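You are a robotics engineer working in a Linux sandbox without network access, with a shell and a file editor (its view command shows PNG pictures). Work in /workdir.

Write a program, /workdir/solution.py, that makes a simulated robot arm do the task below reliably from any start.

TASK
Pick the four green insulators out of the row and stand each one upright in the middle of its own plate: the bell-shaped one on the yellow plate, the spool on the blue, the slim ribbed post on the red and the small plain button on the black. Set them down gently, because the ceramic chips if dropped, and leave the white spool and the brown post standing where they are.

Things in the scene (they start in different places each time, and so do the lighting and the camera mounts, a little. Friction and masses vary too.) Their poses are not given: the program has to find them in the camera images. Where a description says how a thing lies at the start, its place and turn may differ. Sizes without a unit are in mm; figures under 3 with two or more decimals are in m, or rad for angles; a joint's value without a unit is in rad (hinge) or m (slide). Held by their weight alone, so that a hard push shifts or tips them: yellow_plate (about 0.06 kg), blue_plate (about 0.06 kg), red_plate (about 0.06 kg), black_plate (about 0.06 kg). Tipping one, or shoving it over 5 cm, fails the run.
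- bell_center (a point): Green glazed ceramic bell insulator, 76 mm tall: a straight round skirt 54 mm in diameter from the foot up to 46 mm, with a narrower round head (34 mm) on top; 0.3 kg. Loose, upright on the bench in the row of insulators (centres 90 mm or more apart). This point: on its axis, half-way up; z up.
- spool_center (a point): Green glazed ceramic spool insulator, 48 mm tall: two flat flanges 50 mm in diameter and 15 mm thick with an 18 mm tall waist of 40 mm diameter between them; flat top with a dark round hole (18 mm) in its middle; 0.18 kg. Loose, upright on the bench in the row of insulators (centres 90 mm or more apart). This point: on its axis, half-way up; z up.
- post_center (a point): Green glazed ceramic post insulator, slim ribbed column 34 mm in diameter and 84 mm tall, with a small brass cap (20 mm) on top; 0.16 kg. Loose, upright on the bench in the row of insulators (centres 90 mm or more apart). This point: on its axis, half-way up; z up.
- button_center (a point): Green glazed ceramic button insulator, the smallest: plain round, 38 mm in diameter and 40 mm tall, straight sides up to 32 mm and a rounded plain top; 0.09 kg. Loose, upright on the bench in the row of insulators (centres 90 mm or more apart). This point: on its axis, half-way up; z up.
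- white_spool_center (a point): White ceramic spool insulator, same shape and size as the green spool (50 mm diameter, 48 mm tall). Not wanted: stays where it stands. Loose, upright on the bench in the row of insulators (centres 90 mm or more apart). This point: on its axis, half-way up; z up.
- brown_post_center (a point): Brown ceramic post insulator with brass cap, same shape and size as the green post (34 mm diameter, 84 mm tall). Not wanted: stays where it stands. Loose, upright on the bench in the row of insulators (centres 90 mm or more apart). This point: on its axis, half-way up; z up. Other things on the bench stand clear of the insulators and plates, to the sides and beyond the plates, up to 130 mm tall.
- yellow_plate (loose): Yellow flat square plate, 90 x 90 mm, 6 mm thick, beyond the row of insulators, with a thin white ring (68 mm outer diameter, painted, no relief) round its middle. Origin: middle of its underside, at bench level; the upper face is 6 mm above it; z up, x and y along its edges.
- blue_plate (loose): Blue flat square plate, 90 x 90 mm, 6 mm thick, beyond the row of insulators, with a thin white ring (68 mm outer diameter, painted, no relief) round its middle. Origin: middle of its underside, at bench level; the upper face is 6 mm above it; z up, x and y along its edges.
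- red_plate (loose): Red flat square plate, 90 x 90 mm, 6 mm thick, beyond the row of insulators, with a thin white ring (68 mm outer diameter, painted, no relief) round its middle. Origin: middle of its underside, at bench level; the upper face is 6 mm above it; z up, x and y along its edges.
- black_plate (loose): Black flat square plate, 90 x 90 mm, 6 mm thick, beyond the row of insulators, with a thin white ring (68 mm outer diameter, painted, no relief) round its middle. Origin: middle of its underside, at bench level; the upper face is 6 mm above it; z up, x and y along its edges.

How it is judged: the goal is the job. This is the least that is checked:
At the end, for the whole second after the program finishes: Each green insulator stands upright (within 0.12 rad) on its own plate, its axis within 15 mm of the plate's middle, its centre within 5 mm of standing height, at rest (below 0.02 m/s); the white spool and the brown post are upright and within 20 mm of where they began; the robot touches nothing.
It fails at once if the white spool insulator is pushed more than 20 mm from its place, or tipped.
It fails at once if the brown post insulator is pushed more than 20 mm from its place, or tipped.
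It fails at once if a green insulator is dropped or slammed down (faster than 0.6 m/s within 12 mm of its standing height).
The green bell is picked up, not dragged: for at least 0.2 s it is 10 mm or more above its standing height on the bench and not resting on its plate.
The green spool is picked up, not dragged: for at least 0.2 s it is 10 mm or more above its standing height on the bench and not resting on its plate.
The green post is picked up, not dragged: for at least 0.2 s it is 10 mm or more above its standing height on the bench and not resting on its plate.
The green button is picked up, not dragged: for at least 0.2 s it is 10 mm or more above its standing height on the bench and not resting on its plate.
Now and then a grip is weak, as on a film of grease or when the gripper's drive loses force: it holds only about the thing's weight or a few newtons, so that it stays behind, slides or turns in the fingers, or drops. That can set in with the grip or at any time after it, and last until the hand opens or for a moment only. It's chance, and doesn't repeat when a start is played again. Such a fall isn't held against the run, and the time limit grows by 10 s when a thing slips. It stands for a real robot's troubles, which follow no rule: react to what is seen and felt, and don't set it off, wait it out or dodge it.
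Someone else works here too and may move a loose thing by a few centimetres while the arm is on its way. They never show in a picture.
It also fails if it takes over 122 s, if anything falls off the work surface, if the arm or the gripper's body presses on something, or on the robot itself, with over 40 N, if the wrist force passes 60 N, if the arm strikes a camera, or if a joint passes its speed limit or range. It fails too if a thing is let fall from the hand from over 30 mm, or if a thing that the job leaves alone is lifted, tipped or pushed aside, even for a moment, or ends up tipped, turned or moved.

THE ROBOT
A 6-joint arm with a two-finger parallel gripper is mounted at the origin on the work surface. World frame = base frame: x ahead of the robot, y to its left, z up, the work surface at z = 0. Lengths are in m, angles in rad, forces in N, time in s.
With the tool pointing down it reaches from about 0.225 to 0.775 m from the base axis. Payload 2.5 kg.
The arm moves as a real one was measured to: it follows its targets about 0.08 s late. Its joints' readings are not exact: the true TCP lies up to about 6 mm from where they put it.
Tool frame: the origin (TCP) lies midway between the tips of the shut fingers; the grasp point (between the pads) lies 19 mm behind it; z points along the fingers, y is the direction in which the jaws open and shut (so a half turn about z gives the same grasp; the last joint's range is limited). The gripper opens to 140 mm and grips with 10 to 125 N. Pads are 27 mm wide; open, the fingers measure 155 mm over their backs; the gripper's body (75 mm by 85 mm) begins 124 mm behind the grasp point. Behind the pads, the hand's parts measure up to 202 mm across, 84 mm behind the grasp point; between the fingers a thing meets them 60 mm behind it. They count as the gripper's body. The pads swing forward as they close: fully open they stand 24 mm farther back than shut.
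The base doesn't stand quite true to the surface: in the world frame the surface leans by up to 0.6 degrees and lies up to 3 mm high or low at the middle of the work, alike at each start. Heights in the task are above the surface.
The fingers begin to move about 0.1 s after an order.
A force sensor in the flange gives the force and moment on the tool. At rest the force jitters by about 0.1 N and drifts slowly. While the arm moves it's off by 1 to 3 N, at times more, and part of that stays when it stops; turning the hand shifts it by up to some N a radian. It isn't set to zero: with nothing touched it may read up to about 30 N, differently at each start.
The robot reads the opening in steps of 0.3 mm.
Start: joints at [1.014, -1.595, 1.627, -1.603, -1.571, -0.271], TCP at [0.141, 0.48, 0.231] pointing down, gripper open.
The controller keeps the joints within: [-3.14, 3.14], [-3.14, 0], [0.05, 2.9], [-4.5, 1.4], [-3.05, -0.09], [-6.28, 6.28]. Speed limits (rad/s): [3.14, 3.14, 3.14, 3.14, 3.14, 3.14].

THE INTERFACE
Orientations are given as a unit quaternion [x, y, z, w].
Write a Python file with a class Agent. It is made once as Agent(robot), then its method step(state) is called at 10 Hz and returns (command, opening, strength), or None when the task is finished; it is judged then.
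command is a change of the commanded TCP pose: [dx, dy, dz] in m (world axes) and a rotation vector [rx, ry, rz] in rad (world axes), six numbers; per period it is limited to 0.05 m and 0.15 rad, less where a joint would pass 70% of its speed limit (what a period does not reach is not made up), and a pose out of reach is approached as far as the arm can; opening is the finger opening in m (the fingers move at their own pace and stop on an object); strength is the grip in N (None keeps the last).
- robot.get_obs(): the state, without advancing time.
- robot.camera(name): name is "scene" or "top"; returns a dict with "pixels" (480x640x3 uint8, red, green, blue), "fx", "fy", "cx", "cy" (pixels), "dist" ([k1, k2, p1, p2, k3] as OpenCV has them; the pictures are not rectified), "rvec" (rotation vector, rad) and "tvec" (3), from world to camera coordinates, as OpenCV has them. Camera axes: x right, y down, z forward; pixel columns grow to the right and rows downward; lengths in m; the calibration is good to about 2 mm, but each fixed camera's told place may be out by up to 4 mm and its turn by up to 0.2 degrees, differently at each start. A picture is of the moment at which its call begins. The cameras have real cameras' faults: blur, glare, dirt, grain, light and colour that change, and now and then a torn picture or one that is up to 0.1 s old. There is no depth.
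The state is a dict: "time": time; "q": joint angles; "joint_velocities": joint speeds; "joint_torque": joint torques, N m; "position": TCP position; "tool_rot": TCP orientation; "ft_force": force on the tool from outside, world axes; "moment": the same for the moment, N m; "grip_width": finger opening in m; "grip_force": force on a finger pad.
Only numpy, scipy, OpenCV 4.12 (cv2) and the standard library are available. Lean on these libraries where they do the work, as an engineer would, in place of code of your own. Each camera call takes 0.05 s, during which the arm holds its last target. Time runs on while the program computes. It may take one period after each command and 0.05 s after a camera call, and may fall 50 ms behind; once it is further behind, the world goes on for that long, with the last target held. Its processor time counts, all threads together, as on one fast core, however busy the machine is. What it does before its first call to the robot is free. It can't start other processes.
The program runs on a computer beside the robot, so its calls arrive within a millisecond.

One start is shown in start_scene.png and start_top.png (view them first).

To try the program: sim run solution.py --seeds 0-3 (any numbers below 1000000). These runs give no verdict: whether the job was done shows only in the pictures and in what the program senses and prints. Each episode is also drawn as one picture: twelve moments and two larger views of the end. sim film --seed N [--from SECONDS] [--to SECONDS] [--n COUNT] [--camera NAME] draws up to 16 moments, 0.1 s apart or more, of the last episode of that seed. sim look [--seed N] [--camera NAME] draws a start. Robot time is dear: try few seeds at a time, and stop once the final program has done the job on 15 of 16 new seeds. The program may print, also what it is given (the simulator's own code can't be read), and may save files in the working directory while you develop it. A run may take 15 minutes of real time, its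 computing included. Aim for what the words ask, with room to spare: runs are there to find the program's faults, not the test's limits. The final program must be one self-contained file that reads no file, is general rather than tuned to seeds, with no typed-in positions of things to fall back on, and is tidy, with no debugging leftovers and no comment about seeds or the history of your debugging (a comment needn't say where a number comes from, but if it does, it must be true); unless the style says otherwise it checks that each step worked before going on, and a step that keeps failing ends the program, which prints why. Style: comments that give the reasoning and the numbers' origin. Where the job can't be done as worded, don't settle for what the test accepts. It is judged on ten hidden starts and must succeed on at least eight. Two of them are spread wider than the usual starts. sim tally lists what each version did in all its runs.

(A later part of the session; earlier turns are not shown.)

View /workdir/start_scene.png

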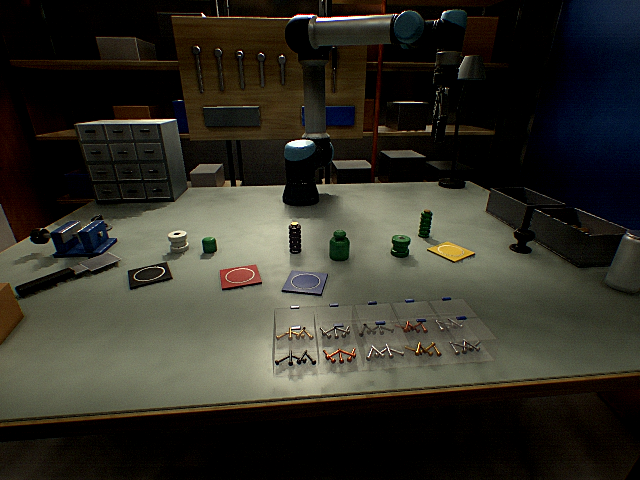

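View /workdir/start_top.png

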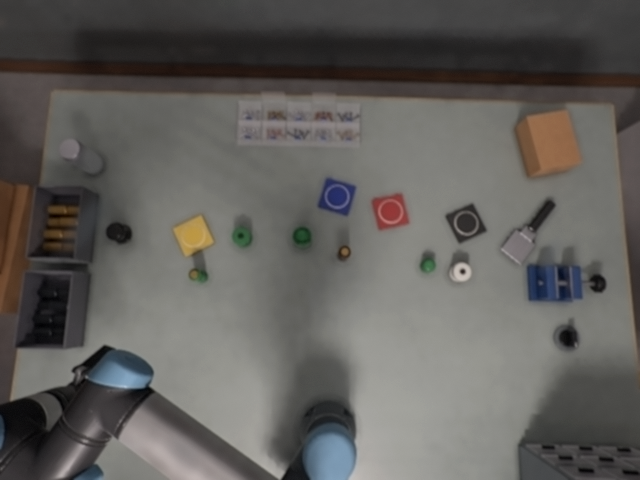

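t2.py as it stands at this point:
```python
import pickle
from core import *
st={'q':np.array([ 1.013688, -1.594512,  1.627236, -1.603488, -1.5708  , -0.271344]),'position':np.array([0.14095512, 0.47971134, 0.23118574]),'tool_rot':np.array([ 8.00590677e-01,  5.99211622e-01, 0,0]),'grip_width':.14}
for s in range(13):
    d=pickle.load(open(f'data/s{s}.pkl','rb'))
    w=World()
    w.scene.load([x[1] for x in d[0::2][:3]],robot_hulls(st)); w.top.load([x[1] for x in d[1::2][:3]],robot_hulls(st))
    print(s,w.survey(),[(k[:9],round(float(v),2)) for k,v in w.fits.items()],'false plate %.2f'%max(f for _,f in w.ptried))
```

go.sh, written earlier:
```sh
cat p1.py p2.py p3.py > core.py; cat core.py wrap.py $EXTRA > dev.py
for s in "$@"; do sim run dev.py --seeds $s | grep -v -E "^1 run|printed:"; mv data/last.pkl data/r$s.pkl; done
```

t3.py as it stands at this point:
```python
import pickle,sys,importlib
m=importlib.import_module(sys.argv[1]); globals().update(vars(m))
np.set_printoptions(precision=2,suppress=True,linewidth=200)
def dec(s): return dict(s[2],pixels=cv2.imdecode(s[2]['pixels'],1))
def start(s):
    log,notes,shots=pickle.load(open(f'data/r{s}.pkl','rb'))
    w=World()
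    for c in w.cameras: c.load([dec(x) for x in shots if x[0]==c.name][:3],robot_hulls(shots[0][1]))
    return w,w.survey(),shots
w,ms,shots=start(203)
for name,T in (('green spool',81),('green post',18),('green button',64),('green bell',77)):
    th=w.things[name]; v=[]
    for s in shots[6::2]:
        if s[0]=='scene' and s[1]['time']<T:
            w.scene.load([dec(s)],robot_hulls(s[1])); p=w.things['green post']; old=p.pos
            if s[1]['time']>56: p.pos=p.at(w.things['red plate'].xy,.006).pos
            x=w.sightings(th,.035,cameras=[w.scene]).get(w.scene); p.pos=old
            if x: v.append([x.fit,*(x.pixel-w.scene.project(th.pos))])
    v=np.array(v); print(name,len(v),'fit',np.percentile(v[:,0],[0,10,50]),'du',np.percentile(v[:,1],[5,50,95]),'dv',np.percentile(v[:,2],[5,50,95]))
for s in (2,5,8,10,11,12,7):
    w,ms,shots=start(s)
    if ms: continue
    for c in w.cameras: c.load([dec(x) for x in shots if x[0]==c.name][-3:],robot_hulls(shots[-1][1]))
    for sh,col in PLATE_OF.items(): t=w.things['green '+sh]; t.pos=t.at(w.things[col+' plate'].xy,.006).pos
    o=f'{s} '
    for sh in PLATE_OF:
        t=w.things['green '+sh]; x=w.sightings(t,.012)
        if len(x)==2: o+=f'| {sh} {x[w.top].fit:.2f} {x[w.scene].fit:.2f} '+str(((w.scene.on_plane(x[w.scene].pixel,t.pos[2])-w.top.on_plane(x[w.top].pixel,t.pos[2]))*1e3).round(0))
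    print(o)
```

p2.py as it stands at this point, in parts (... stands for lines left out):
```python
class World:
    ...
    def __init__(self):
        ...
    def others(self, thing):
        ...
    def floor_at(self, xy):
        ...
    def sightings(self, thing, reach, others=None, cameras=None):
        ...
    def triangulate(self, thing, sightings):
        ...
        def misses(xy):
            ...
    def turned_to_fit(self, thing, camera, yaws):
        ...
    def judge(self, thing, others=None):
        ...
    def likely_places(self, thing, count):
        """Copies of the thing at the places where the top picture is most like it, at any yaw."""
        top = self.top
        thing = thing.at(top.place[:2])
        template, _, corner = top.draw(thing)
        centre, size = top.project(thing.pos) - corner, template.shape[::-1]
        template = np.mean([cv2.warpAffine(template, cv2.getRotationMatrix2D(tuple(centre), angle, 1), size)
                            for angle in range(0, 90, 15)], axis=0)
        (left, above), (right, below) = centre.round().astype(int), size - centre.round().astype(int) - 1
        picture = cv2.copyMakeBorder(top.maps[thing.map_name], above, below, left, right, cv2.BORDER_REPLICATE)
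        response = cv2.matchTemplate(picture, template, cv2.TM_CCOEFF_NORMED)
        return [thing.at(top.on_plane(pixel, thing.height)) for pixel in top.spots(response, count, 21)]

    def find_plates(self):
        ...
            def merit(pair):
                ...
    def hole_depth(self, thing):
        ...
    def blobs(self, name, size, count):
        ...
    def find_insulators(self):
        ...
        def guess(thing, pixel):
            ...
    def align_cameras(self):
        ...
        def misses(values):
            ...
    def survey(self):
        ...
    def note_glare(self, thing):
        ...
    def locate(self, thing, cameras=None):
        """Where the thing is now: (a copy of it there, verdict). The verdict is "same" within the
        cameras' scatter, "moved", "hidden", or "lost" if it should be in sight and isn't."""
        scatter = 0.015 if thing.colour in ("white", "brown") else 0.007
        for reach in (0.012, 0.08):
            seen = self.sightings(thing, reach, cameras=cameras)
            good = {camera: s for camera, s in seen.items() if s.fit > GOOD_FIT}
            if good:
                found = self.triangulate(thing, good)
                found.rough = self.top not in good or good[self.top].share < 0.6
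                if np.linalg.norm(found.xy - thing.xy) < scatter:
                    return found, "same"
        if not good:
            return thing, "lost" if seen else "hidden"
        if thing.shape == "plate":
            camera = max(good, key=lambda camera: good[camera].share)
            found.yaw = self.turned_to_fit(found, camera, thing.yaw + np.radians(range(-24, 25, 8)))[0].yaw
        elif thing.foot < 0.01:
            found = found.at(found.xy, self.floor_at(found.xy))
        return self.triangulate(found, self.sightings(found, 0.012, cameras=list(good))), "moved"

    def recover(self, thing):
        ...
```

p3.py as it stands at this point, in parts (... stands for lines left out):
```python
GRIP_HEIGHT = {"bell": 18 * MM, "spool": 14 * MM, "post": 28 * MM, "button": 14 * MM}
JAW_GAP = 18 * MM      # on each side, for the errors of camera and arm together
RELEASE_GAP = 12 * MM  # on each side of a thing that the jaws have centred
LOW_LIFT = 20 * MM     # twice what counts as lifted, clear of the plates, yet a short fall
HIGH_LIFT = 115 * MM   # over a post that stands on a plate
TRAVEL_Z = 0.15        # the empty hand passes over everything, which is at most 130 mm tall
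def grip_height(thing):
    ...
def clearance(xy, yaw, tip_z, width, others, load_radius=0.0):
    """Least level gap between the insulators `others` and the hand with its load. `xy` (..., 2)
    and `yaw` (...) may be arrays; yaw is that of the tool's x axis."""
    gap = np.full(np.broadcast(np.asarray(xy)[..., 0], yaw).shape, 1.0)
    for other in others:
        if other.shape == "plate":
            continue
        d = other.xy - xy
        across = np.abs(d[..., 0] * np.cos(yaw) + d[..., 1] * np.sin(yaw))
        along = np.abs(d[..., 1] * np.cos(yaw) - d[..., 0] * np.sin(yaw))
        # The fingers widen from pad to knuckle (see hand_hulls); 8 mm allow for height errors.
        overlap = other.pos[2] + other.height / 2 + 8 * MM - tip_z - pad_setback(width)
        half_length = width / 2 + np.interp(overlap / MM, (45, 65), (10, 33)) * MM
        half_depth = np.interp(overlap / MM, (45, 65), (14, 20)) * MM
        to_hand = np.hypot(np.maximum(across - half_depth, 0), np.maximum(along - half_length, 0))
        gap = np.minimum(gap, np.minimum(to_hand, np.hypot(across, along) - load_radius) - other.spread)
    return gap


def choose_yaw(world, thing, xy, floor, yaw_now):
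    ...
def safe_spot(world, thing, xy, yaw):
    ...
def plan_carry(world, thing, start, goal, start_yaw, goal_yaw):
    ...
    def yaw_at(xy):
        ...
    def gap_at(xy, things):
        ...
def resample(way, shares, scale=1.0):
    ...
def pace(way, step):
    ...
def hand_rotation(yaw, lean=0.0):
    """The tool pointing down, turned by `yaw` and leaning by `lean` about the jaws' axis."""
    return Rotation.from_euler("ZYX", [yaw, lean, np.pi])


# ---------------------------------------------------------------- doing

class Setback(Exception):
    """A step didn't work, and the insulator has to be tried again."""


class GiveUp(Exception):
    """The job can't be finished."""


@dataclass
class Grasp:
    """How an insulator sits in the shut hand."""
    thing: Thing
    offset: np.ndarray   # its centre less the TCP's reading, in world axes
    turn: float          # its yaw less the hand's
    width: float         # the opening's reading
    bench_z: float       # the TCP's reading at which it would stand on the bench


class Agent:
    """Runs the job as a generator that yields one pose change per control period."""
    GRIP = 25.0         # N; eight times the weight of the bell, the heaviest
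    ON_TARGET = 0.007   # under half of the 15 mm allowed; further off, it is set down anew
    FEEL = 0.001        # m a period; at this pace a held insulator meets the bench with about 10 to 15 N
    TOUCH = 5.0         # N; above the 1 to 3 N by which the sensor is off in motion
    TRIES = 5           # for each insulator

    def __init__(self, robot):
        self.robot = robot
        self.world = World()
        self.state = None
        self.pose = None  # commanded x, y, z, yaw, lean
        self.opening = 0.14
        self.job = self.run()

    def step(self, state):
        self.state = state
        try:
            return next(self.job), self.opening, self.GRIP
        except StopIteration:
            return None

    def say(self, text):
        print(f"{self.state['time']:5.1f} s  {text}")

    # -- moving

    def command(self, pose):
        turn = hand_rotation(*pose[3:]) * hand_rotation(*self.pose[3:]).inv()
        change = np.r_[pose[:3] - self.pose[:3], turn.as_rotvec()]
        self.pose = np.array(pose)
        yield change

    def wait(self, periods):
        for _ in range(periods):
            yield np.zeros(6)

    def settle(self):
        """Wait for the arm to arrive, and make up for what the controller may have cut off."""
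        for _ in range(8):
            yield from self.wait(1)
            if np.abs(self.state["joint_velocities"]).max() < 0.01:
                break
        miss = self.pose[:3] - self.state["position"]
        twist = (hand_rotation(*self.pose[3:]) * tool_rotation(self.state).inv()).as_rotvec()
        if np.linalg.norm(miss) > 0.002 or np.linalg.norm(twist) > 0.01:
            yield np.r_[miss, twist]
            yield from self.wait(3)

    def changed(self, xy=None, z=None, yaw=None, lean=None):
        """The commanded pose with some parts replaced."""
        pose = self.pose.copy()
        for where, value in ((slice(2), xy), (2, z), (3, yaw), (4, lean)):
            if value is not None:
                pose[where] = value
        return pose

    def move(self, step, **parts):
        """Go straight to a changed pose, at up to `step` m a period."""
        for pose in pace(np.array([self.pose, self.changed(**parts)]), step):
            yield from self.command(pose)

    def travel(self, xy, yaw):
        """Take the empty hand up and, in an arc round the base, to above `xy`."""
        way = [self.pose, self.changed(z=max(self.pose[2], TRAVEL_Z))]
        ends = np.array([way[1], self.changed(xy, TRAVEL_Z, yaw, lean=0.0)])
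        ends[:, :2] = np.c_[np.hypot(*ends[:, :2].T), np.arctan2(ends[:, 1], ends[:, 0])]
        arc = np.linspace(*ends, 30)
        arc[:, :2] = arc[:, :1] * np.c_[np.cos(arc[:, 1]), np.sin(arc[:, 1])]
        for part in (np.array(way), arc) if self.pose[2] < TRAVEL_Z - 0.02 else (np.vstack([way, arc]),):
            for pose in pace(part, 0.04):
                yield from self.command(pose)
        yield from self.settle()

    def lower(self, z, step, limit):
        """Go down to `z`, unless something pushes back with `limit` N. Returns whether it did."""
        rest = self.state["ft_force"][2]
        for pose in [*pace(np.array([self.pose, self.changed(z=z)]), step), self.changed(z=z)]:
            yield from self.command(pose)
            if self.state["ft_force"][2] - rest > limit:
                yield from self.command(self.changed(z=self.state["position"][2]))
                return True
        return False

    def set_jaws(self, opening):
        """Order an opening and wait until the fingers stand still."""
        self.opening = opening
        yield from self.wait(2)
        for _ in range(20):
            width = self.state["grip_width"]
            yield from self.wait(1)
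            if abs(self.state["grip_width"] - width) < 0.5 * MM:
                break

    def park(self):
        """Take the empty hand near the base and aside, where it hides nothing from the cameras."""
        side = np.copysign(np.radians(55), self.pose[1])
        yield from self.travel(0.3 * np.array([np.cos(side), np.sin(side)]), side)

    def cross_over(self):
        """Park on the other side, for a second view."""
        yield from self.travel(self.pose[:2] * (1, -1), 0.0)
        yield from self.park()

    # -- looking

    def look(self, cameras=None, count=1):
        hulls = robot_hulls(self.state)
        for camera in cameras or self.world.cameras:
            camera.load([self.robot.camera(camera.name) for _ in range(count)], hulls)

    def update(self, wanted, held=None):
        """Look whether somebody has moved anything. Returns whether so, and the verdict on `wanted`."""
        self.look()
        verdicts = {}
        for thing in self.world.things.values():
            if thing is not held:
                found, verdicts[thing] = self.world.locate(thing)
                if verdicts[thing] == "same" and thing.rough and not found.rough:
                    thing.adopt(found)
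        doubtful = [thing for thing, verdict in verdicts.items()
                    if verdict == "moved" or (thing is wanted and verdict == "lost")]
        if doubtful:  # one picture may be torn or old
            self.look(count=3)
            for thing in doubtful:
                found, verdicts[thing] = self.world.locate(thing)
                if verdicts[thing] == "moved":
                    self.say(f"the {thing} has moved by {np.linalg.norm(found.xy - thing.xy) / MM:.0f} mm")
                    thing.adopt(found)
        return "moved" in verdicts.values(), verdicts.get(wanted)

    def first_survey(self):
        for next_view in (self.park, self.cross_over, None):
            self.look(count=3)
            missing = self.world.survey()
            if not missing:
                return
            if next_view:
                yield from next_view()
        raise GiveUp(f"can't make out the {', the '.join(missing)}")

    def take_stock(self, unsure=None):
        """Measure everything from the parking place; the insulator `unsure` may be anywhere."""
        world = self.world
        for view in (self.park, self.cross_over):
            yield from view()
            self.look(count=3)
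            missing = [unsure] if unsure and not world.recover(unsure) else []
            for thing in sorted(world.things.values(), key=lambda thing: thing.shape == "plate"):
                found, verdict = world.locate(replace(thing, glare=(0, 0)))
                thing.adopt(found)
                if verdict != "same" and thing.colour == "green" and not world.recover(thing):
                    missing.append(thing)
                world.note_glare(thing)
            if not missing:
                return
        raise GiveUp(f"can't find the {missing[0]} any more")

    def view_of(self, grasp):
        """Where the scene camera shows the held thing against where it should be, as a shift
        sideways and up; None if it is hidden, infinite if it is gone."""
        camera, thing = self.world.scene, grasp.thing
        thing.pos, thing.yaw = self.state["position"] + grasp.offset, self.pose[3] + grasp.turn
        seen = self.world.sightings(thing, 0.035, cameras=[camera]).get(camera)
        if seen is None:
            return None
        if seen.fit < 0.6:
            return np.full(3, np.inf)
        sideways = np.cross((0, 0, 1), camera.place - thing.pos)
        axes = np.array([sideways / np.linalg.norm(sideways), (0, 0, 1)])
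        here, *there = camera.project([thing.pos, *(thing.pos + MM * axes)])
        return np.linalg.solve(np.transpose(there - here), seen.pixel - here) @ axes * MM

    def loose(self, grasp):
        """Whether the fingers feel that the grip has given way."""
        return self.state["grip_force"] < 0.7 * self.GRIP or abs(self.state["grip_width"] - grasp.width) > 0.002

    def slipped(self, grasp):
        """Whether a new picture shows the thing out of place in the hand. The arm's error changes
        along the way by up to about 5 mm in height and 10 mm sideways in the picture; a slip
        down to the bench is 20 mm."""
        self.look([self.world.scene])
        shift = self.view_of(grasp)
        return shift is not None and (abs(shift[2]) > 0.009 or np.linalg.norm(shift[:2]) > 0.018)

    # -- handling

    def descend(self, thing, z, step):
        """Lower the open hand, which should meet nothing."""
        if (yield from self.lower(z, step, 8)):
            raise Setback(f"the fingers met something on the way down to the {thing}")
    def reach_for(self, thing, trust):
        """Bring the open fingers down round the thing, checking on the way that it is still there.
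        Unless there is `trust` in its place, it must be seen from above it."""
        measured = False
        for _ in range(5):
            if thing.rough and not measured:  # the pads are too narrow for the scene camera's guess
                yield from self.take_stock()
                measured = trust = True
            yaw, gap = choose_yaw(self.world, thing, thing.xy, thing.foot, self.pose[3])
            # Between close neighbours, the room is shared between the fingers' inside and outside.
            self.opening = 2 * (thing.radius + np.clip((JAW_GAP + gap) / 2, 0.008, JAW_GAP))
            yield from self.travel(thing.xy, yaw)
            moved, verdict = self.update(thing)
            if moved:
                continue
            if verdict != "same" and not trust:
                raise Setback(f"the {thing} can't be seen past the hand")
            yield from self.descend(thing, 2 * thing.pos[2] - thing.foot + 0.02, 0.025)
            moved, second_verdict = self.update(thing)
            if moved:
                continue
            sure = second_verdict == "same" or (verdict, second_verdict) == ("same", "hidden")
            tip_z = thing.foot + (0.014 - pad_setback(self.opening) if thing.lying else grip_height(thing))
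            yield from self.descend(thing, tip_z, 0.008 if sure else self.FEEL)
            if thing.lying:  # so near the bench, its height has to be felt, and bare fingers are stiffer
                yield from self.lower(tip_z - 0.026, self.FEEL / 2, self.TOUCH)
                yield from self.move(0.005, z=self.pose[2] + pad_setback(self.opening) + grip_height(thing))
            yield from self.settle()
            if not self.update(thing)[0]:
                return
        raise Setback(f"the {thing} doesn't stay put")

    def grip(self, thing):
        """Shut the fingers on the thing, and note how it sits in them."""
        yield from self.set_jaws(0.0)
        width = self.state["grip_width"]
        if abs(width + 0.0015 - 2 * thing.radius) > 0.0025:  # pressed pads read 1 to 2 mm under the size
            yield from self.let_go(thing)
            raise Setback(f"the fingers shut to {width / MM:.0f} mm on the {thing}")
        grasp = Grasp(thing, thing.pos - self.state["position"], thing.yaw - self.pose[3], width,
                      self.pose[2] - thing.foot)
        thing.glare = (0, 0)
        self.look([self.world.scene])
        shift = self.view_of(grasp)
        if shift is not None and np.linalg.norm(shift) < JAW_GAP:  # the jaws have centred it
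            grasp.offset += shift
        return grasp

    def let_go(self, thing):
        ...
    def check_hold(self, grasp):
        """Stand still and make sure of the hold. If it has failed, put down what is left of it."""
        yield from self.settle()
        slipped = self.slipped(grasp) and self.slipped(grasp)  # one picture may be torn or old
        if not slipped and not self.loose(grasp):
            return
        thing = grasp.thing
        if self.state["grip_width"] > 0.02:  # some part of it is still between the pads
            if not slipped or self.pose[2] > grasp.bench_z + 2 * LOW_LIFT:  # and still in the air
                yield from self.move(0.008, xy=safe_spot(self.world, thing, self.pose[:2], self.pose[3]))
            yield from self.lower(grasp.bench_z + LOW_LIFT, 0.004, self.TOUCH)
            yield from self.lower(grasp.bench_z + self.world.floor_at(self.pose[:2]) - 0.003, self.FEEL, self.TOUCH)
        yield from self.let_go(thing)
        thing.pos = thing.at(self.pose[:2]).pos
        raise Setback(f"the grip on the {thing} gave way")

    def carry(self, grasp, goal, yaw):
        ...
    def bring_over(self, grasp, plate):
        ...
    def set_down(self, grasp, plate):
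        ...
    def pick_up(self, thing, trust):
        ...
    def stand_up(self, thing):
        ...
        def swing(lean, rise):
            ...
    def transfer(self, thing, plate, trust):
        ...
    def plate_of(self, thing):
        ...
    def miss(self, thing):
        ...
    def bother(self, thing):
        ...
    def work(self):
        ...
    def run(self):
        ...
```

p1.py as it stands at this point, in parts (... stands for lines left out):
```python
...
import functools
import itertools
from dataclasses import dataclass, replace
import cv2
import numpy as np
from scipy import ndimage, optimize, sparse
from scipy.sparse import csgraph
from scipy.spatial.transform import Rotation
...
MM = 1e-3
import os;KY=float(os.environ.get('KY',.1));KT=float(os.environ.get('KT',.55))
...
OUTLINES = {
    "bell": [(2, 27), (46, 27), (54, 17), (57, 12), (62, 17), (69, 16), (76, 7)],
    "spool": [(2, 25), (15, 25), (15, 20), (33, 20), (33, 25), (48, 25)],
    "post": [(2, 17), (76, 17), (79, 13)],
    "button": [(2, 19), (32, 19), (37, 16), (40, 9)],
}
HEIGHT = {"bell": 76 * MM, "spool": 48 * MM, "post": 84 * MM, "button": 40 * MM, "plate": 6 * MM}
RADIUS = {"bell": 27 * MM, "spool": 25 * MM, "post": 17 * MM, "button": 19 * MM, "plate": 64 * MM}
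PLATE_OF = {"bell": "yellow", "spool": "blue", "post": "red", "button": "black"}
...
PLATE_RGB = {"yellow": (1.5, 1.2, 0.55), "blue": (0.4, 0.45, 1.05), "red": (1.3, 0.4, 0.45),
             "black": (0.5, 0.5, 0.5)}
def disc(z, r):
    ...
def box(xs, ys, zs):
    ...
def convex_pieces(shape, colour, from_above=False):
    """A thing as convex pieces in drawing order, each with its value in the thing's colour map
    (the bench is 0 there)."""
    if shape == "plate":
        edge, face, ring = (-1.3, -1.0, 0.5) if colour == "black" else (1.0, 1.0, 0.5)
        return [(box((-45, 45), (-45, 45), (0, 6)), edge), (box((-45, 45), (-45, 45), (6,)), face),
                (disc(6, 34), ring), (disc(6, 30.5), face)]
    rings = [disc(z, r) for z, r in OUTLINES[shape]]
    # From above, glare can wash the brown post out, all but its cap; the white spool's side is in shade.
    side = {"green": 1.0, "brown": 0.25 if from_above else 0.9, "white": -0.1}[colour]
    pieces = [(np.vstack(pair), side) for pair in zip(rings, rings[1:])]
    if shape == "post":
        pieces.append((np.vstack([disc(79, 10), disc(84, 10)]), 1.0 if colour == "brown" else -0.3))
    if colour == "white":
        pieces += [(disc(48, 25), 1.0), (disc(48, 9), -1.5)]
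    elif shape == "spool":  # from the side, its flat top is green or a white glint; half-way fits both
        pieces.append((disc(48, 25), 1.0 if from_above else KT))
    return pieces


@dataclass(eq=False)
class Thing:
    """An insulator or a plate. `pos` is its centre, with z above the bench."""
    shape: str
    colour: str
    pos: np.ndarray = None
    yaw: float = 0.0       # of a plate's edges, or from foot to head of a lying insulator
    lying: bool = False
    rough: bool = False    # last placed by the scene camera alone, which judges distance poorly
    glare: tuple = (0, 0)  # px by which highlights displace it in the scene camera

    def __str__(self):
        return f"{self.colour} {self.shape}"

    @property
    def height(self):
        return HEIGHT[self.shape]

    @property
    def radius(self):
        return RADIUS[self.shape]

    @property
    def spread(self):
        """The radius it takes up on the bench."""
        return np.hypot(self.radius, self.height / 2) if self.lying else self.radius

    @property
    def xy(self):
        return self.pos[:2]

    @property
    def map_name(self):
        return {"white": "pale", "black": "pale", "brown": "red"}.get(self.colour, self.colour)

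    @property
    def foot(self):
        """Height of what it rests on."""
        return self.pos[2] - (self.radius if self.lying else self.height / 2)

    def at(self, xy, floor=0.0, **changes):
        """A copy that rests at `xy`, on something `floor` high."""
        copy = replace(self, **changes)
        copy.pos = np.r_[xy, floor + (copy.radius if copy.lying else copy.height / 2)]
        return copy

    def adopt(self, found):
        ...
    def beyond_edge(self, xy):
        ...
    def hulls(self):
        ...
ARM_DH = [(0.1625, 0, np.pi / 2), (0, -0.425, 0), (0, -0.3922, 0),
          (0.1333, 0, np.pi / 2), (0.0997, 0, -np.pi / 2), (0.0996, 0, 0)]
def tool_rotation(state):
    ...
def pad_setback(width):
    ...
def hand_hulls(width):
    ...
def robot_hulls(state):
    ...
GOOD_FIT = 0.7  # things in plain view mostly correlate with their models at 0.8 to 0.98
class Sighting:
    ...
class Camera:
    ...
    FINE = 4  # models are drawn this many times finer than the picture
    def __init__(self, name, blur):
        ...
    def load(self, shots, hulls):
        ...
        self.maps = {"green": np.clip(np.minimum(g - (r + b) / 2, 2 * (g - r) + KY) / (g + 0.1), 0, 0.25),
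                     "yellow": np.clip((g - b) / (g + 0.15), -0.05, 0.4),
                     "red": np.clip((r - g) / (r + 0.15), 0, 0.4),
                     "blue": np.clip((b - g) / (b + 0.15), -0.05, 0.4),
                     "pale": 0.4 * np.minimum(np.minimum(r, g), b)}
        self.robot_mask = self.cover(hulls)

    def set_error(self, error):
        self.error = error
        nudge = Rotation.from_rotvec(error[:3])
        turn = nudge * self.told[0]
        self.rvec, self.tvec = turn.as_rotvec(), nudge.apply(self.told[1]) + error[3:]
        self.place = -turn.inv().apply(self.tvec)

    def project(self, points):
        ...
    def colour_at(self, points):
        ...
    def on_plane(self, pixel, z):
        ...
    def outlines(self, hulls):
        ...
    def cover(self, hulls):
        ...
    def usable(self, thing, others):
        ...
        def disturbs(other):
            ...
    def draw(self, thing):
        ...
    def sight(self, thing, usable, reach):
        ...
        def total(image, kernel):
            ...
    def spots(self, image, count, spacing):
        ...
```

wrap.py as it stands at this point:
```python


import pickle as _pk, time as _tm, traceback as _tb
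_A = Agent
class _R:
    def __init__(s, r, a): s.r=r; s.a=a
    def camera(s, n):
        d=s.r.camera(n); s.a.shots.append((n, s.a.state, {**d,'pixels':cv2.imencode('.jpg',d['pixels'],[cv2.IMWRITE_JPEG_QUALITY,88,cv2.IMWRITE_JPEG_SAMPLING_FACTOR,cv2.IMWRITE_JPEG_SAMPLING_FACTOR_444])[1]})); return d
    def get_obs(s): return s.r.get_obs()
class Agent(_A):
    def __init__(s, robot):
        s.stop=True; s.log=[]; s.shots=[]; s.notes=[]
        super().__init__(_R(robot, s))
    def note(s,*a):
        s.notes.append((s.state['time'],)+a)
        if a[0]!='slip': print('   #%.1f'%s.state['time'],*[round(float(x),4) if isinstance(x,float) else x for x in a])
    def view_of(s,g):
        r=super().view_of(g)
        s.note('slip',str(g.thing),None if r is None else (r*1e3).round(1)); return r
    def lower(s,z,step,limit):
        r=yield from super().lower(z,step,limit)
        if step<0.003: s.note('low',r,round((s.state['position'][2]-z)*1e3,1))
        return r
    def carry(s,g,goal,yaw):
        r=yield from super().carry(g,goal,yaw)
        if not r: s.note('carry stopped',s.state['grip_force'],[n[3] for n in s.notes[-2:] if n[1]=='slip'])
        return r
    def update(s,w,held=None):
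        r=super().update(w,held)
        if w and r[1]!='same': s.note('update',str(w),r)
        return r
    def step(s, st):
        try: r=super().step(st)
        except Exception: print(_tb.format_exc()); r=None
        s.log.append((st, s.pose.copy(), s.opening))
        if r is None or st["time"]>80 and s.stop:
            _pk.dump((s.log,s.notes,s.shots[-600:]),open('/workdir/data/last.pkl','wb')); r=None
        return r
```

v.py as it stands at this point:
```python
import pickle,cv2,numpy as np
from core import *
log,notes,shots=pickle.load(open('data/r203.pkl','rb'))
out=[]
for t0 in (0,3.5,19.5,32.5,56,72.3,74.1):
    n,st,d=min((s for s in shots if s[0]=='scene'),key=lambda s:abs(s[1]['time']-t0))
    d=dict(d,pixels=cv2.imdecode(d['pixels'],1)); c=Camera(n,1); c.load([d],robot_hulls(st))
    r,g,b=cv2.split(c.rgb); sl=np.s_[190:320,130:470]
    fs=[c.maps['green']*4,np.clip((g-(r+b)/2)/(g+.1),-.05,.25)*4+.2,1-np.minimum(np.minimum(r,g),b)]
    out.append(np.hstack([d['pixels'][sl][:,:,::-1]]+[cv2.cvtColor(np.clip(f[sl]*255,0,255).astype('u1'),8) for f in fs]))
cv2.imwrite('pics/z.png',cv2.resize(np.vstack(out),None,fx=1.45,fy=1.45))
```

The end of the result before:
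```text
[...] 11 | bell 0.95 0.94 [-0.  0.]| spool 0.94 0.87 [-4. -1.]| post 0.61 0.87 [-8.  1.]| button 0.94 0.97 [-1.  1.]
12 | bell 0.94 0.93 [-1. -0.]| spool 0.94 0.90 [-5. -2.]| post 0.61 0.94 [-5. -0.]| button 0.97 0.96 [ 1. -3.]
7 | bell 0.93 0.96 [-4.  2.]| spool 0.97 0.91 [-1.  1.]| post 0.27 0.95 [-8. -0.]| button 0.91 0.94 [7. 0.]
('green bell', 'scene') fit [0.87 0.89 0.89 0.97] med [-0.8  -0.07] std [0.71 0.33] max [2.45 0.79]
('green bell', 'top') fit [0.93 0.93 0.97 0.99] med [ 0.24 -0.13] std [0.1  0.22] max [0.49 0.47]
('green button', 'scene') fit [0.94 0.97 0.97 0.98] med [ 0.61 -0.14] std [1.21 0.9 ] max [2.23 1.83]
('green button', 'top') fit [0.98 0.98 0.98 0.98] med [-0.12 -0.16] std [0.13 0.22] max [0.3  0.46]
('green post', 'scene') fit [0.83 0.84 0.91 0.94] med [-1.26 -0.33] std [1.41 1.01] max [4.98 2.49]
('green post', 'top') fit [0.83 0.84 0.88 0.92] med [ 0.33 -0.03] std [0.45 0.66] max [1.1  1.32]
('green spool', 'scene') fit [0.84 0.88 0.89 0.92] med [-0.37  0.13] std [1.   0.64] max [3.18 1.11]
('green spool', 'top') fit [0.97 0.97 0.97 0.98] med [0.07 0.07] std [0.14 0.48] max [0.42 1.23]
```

```bash
cd /workdir; python3 - <<'E'
t=open('t3.py').read()
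t=t[:t.index("w,ms,shots=start(203)")]+'''
for s in (1,3,4,2,5,8,10,11,12,7,9):
    w,ms,shots=start(s)
    if ms: continue
    for c in w.cameras: c.load([dec(x) for x in shots if x[0]==c.name][-3:],robot_hulls(shots[-1][1]))
    for sh,col in PLATE_OF.items(): t=w.things['green '+sh]; t.pos=t.at(w.things[col+' plate'].xy,.006).pos
    t=w.things['green post']; x=w.sightings(t,.015)
    if len(x)<2: continue
    r,g,b=cv2.split(w.top.rgb); f=np.minimum(r,g)-b
    u,v=w.top.project([*t.xy,.090]); P=cv2.resize(cv2.getRectSubPix(cv2.GaussianBlur(f,(0,0),1),(13,13),(u,v)),None,fx=10,fy=10,interpolation=cv2.INTER_CUBIC)
    j,i=np.unravel_index(P.argmax(),P.shape); cap=w.top.on_plane((u+(i+.5)/10-6.5,v+(j+.5)/10-6.5),.090)
    print(s,'cap-plate',((cap-t.xy)*1e3).round(1),*[f'{c.name}-cap {((c.on_plane(k.pixel,t.pos[2])-cap)*1e3).round(1)} fit {k.fit:.2f}' for c,k in x.items()],'fused-cap',((w.locate(t)[0].xy-cap)*1e3).round(1))
'''
open('t4.py','w').write(t)
E
python3 t4.py core
```

```text
1 cap-plate [-7.   9.6] top-cap [ 6.1 -7. ] fit 0.78 scene-cap [-0.7 -6.1] fit 0.94 fused-cap [ 2.3 -5.2]
3 cap-plate [-1.6  4.5] top-cap [ 4.1 -5.7] fit 0.72 scene-cap [-2.6 -3.3] fit 0.94 fused-cap [ 1.5 -3.6]
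4 cap-plate [-1.2 -9. ] top-cap [4.5 9.4] fit 0.74 scene-cap [-2.2  6. ] fit 0.90 fused-cap [1.5 4.7]
2 cap-plate [1.5 3.7] top-cap [ 4.8 -4.8] fit 0.74 scene-cap [-0.7 -2.3] fit 0.94 fused-cap [ 2.  -1.1]
5 cap-plate [-0.7  4.6] top-cap [ 6.7 -7.3] fit 0.79 scene-cap [ 2.9 -4.3] fit 0.94 fused-cap [ 5.  -4.8]
8 cap-plate [-1.9  4.3] top-cap [ 7.6 -6.4] fit 0.76 scene-cap [ 2.2 -3.7] fit 0.85 fused-cap [ 4.8 -3.8]
10 cap-plate [ 0.9 -1.8] top-cap [6.6 2.9] fit 0.73 scene-cap [1.  1.1] fit 0.84 fused-cap [ 4.8 -0. ]
11 cap-plate [-1.2  1.8] top-cap [ 8.4 -2.1] fit 0.69 scene-cap [-0.4 -1.1] fit 0.87 fused-cap [ 1.6 -0.3]
12 cap-plate [ 1.8 -0.9] top-cap [6.3 1.5] fit 0.67 scene-cap [0.4 1.3] fit 0.94 fused-cap [1.4 1.2]
7 cap-plate [1. 1.] top-cap [3.1 0.2] fit 0.38 scene-cap [-4.5 -0.7] fit 0.95 fused-cap [-2.8 -2.1]
9 cap-plate [-1.3  3.9] top-cap [ 7.8 -5.3] fit 0.71 scene-cap [ 0.5 -3.2] fit 0.94 fused-cap [ 3.5 -2.3]
```

```bash
cd /workdir; sed -i '/^import os;KY/d; s/+ KY)/+ 0.1)/; s/else KT)/else 0.55)/' p1.py; python3 - <<'E'
def sub(s,a,b):
    assert s.count(a)==1,(s.count(a),a); return s.replace(a,b)
b=open('p2.py').read()
b=sub(b,'''        scatter = 0.015 if thing.colour in ("white", "brown") else 0.007
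''','''        # The white and the brown insulator show less sharply, and a glimpse of them misleads.
        scatter, least_share = (0.015, 0.7) if thing.colour in ("white", "brown") else (0.007, 0.0)
''')
b=sub(b,'''in seen.items() if s.fit > GOOD_FIT}''','''in seen.items() if s.fit > GOOD_FIT and s.share > least_share}''')
open('p2.py','w').write(b)
c=open('p3.py').read()
c=sub(c,'''    bench_z: float       # the TCP's reading at which it would stand on the bench
''','''    bench_z: float       # the TCP's reading at which it would stand on the bench
    # How far it may seem to sink before that counts as a slip. The arm's error changes along the
    # way by up to about 5 mm in height, and twice that sideways; a slip down to the bench is 20 mm.
    play: float = 0.009
''')
c=sub(c,'''sideways and up; None if it is hidden, infinite if it is gone."""''','''sideways and up; None if it can't be made out. (Were it gone, the fingers would tell.)"""''')
c=sub(c,'''        if seen is None:
            return None
        if seen.fit < 0.6:
            return np.full(3, np.inf)
''','''        if seen is None or seen.fit < 0.6:
            return None
''')
i=c.index('        """Whether a new picture shows'); j=c.index('    # -- handling')
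c=c[:i]+'''        """Whether a new picture shows the thing out of place in the hand."""
        self.look([self.world.scene])
        shift = self.view_of(grasp)
        return shift is not None and (shift[2] < -grasp.play or np.linalg.norm(shift[:2]) > 2 * grasp.play)

'''+c[j:]
i=c.index('''        slipped = self.slipped(grasp) and'''); j=c.index('''        yield from self.let_go(thing)
        thing.pos = thing.at(self.pose[:2]).pos''')
c=c[:i]+'''        if not (self.slipped(grasp) and self.slipped(grasp)) and not self.loose(grasp):  # one picture may be torn
            return
        thing = grasp.thing
        if self.state["grip_width"] > 0.02:  # some part of it is still between the pads
            shift = self.view_of(grasp)
            if shift is not None and self.pose[2] + shift[2] > grasp.bench_z + 0.008:  # and it is still in the air
                yield from self.move(0.008, xy=safe_spot(self.world, thing, self.pose[:2], self.pose[3]))
            floor_z = grasp.bench_z + self.world.floor_at(self.pose[:2])
            yield from self.lower(grasp.bench_z + LOW_LIFT, 0.004, self.TOUCH)
            touched = yield from self.lower(floor_z - 0.005, self.FEEL, self.TOUCH)
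            if touched and self.pose[2] < floor_z + 0.005 and not self.loose(grasp):
                grasp.play += 0.006  # it stands firm at the right height: the picture has misled
                yield from self.move(0.008, z=grasp.bench_z + LOW_LIFT)
                yield from self.check_hold(grasp)
                return
'''+c[j:]
c=sub(c,'''            yield from self.descend(thing, tip_z, 0.008 if sure else self.FEEL)
''','''            if not sure:  # feel the way past its top, as far as its widest part
                widest = max(z for z, r in OUTLINES[thing.shape] if r * MM == thing.radius) * MM
                yield from self.descend(thing, 2 * thing.pos[2] - thing.foot + 0.006, 0.008)
                yield from self.descend(thing, thing.foot + (thing.radius if thing.lying else widest - 0.01), self.FEEL)
            yield from self.descend(thing, tip_z, 0.008)
''')
c=c.replace("2 * thing.pos[2] - thing.foot","thing.top")
open('p3.py','w').write(c)
a=open('p1.py').read()
a=sub(a,'''    def at(self, xy''','''    @property
    def top(self):
        return 2 * self.pos[2] - self.foot

    def at(self, xy''')
open('p1.py','w').write(a)
c=open('p3.py').read()
c=sub(c,"other.pos[2] + other.height / 2 + 8","other.top + 8")
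open('p3.py','w').write(c)
E
cat p1.py p2.py p3.py > core.py; python3 -c "
from core import *
print([max(z for z, r in OUTLINES[s] if r * MM == RADIUS[s]) for s in OUTLINES])"; python3 t2.py | cut -c1-6,100-400; python3 t.py | head -13| cut -c1-20
sed -i 's/>80 and s.stop/>121 and s.stop/' wrap.py
cat > inj_false.py <<'E'

_B=Agent
class Agent(_B):
    n=0
    def grip(s,t):
        g=yield from super().grip(t); s.n+=1
        if s.n==3: g.offset[2]+=0.012; s.note('false alarm injected')
        return g
E
EXTRA=inj_false.py bash go.sh 203
```

```text
[46, 48, 76, 32]
0 [] [el', 0.95), ('green spo', 1.0), ('green pos', 0.9), ('green but', 0.98), ('white spo', 0.87), ('brown pos', 0.86)] false plate 0.57
1 [] [el', 0.93), ('green spo', 1.01), ('green pos', 0.89), ('green but', 0.99), ('white spo', 0.87), ('brown pos', 0.65)] false plate 0.50
2 [] [el', 0.97), ('green spo', 1.0), ('green pos', 0.94), ('green but', 0.98), ('white spo', 0.73), ('brown pos', 0.9)] false plate 0.55
3 [] [el', 0.98), ('green spo', 1.01), ('green pos', 0.94), ('green but', 0.98), ('white spo', 0.82), ('brown pos', 0.9)] false plate 0.54
4 [] [el', 0.94), ('green spo', 1.0), ('green pos', 0.91), ('green but', 0.98), ('white spo', 0.82), ('brown pos', 0.9)] false plate 0.47
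5 [] [el', 0.98), ('green spo', 1.02), ('green pos', 0.95), ('green but', 0.97), ('white spo', 0.81), ('brown pos', 0.88)] false plate 0.54
6 [] [l', 0.97), ('green spo', 0.96), ('green pos', 0.91), ('green but', 0.97), ('white spo', 0.87), ('brown pos', 0.65)] false plate 0.48
7 [] [el', 0.98), ('green spo', 1.01), ('green pos', 0.95), ('green but', 0.98), ('white spo', 0.78), ('brown pos', 0.91)] false plate 0.58
8 [] [el', 0.94), ('green spo', 0.99), ('green pos', 0.84), ('green but', 0.97), ('white spo', 0.83), ('brown pos', 0.89)] false plate 0.53
9 [] [el', 0.98), ('green spo', 1.01), ('green pos', 0.94), ('green but', 0.98), ('white spo', 0.71), ('brown pos', 0.92)] false plate 0.52
10 [] bel', 0.98), ('green spo', 1.0), ('green pos', 0.92), ('green but', 0.98), ('white spo', 0.9), ('brown pos', 0.86)] false plate 0.54
11 [] bel', 0.92), ('green spo', 0.98), ('green pos', 0.95), ('green but', 0.97), ('white spo', 0.82), ('brown pos', 0.88)] false plate 0.52
12 [] bel', 0.98), ('green spo', 1.0), ('green pos', 0.93), ('green but', 0.98), ('white spo', 0.79), ('brown pos', 0.79)] false plate 0.60
0 [] cpu 1.44 1 [] c
('black plate', 'top
('blue plate', 'scen
('blue plate', 'top'
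('brown post', 'scen
('brown post', 'top'
('green bell', 'scen
('green bell', 'top'
('green button', 'sc
('green button', 'to
('green post', 'scen
('green post', 'top'
('green spool', 'sce
seed 203: ran (66.03 s, 1.08 s of it while the program computed)
  peaks (forces smoothed over 0.04 s; joint_speed as a share of its limit): {'wrist_N': 12.8, 'joint_speed': 0.4}; upsets: ['bell was moved 23 mm at 50.4 s']
       #14.1 low True 8.3
       #15.9 low True 8.3
     17.1 s  the green post is on the red plate
       #26.6 low True 7.8
     28.0 s  the green button is on the black plate
       #32.5 false alarm injected
       #36.1 low True 5.2
       #37.7 carry stopped 25.0336 [array([ -0. ,   0.3, -12.7]), array([  1.3, -10.4, -15. ])]
       #46.6 low True 7.4
     48.1 s  the green spool is on the blue plate
     51.0 s  the green bell has moved by 23 mm
       #51.0 update green bell (True, 'moved')
       #60.5 low True 7.9
     61.9 s  the green bell is on the yellow plate
     64.3 s  done; off the plates' middles: button 1.1 mm, spool 3.7 mm, bell 2.4 mm, post 1.0 mm
seed 203 drawn, picture: /workdir/pics/film_37_203.png
```

```bash
cd /workdir; python3 - <<'E'
def sub(s,a,b):
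    assert s.count(a)==1,(s.count(a),a); return s.replace(a,b)
a=open('p1.py').read()
a=sub(a,'''    @property
    def map_name(self):
        return {"white": "pale", "black": "pale", "brown": "red"}.get(self.colour, self.colour)

''','')
a=sub(a,'''    def set_error(self''','''    def map_name(self, thing):
        """The colour map that shows the thing best."""
        brown = "red" if self.name == "top" else "pale"
        return {"white": "pale", "black": "pale", "brown": brown}.get(thing.colour, thing.colour)

    def set_error(self''')
a=a.replace("thing.map_name","self.map_name(thing)")
a=sub(a,'''    # From above, glare can wash the brown post out, all but its cap; the white spool's side is in shade.
    side = {"green": 1.0, "brown": 0.25 if from_above else 0.9, "white": -0.1}[colour]''','''    # Glare can take the brown post's colour: from above its warm cap remains, from the side a dark
    # column. The white spool's side is in shade.
    side = {"green": 1.0, "brown": 0.25 if from_above else -1.0, "white": -0.1}[colour]''')
a=sub(a,'''1.0 if colour == "brown" else -0.3))''','''1.0 if colour == "brown" and from_above else -0.5))''')
open('p1.py','w').write(a)
b=open('p2.py').read()
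b=sub(b,"thing.map_name","top.map_name(thing)")
b=sub(b,'''1e-6)
''','''1e-6)
        fit = max(fit, seen.fit - 0.25)  # glare may blind the scene camera
''')
open('p2.py','w').write(b)
t=open('t3.py').read()
t=t[:t.index("w,ms,shots=start(203)")]+'''
log,notes,shots=pickle.load(open('data/r203.pkl','rb'))
for t0 in (0,3.5):
    w=World(); w.top.load([dec(x) for x in shots if x[0]=='top'][:3],robot_hulls(shots[0][1]))
    s=min((s for s in shots if s[0]=='scene'),key=lambda s:abs(s[1]['time']-t0)); w.scene.load([dec(s)],robot_hulls(s[1]))
    print(w.survey(),[(k[:9],round(float(v),2),(w.things[k].xy*1e3).round()) for k,v in sorted(w.fits.items())])
'''
open('t4.py','w').write(t)
t=open('t2.py').read()
t+='''    r=[w.judge(Thing('post','brown').at(w.top.on_plane(p,.042))) for p in w.blobs('red',2,20)]; print('    false brown %.2f'%max(f for x,f in r if np.linalg.norm(x.xy-w.things['brown post'].xy)>.03))
'''
open('t2.py','w').write(t)
E
cat p1.py p2.py p3.py > core.py; python3 t4.py core;  python3 t2.py | paste - - | cut -c1-6,100-400; python3 t.py | grep -E "^\('(brown|green post)"
```

View /workdir/pics/z2.png

```text
[] [('black pla', 0.94, array([699., 129.])), ('blue plat', 0.96, array([588., 291.])), ('brown pos', 0.82, array([443., 324.])), ('green bel', 0.93, array([ 396., -413.])), ('green but', 0.95, array([535.,  47.])), ('green pos', 0.87, array([450., 224.])), ('green spo', 0.95, array([ 511., -164.])), ('red plate', 0.84, array([590., -26.])), ('white spo', 0.82, array([492., 107.])), ('yellow pl', 0.88, array([ 567., -320.]))]
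[] [('black pla', 0.9, array([698., 129.])), ('blue plat', 0.96, array([588., 291.])), ('brown pos', 0.85, array([442., 325.])), ('green bel', 0.93, array([ 396., -413.])), ('green but', 0.91, array([535.,  48.])), ('green pos', 0.88, array([450., 224.])), ('green spo', 0.94, array([ 511., -164.])), ('red plate', 0.74, array([590., -26.])), ('white spo', 0.82, array([492., 107.])), ('yellow pl', 0.72, array([ 567., -319.]))]
0 [] [el', 0.95), ('green spo', 1.0), ('green pos', 0.9), ('green but', 0.98), ('white spo', 0.87), ('brown pos', 0.92)] false plate 0.57	    false brown 0.38
1 [] [el', 0.93), ('green spo', 1.01), ('green pos', 0.89), ('green but', 0.99), ('white spo', 0.87), ('brown pos', 0.89)] false plate 0.50	    false brown 0.40
2 [] [el', 0.97), ('green spo', 1.0), ('green pos', 0.94), ('green but', 0.98), ('white spo', 0.73), ('brown pos', 0.9)] false plate 0.55	    false brown 0.40
3 [] [el', 0.98), ('green spo', 1.01), ('green pos', 0.94), ('green but', 0.98), ('white spo', 0.82), ('brown pos', 0.91)] false plate 0.54	    false brown 0.55
4 [] [el', 0.94), ('green spo', 1.0), ('green pos', 0.91), ('green but', 0.98), ('white spo', 0.82), ('brown pos', 0.91)] false plate 0.47	    false brown 0.33
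5 [] [el', 0.98), ('green spo', 1.02), ('green pos', 0.95), ('green but', 0.97), ('white spo', 0.81), ('brown pos', 0.91)] false plate 0.54	    false brown 0.38
6 [] [l', 0.97), ('green spo', 0.96), ('green pos', 0.9), ('green but', 0.97), ('white spo', 0.87), ('brown pos', 0.9)] false plate 0.48	    false brown 0.61
7 [] [el', 0.98), ('green spo', 1.01), ('green pos', 0.95), ('green but', 0.98), ('white spo', 0.78), ('brown pos', 0.92)] false plate 0.58	    false brown 0.45
8 [] [el', 0.94), ('green spo', 0.99), ('green pos', 0.83), ('green but', 0.97), ('white spo', 0.83), ('brown pos', 0.9)] false plate 0.53	    false brown 0.39
9 [] [el', 0.98), ('green spo', 1.01), ('green pos', 0.94), ('green but', 0.98), ('white spo', 0.71), ('brown pos', 0.93)] false plate 0.52	    false brown 0.49
10 [] bel', 0.98), ('green spo', 1.0), ('green pos', 0.93), ('green but', 0.98), ('white spo', 0.9), ('brown pos', 0.89)] false plate 0.54	    false brown 0.49
11 [] bel', 0.92), ('green spo', 0.98), ('green pos', 0.94), ('green but', 0.97), ('white spo', 0.82), ('brown pos', 0.93)] false plate 0.52	    false brown 0.31
12 [] bel', 0.98), ('green spo', 1.0), ('green pos', 0.93), ('green but', 0.98), ('white spo', 0.79), ('brown pos', 0.84)] false plate 0.60	    false brown 0.36
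('brown post', 'scene') fit [0.86 0.9  0.91 0.92] med [ 4.33 -0.9 ] std [3.1  1.13] max [11.4   3.27]
('brown post', 'top') fit [0.76 0.85 0.87 0.9 ] med [-0.21  0.09] std [0.78 1.84] max [2.54 3.73]
('green post', 'scene') fit [0.83 0.86 0.91 0.94] med [-3.46  0.24] std [1.85 0.87] max [6.96 2.34]
('green post', 'top') fit [0.88 0.89 0.91 0.93] med [0.33 0.14] std [0.86 0.8 ] max [2.22 1.94]
```

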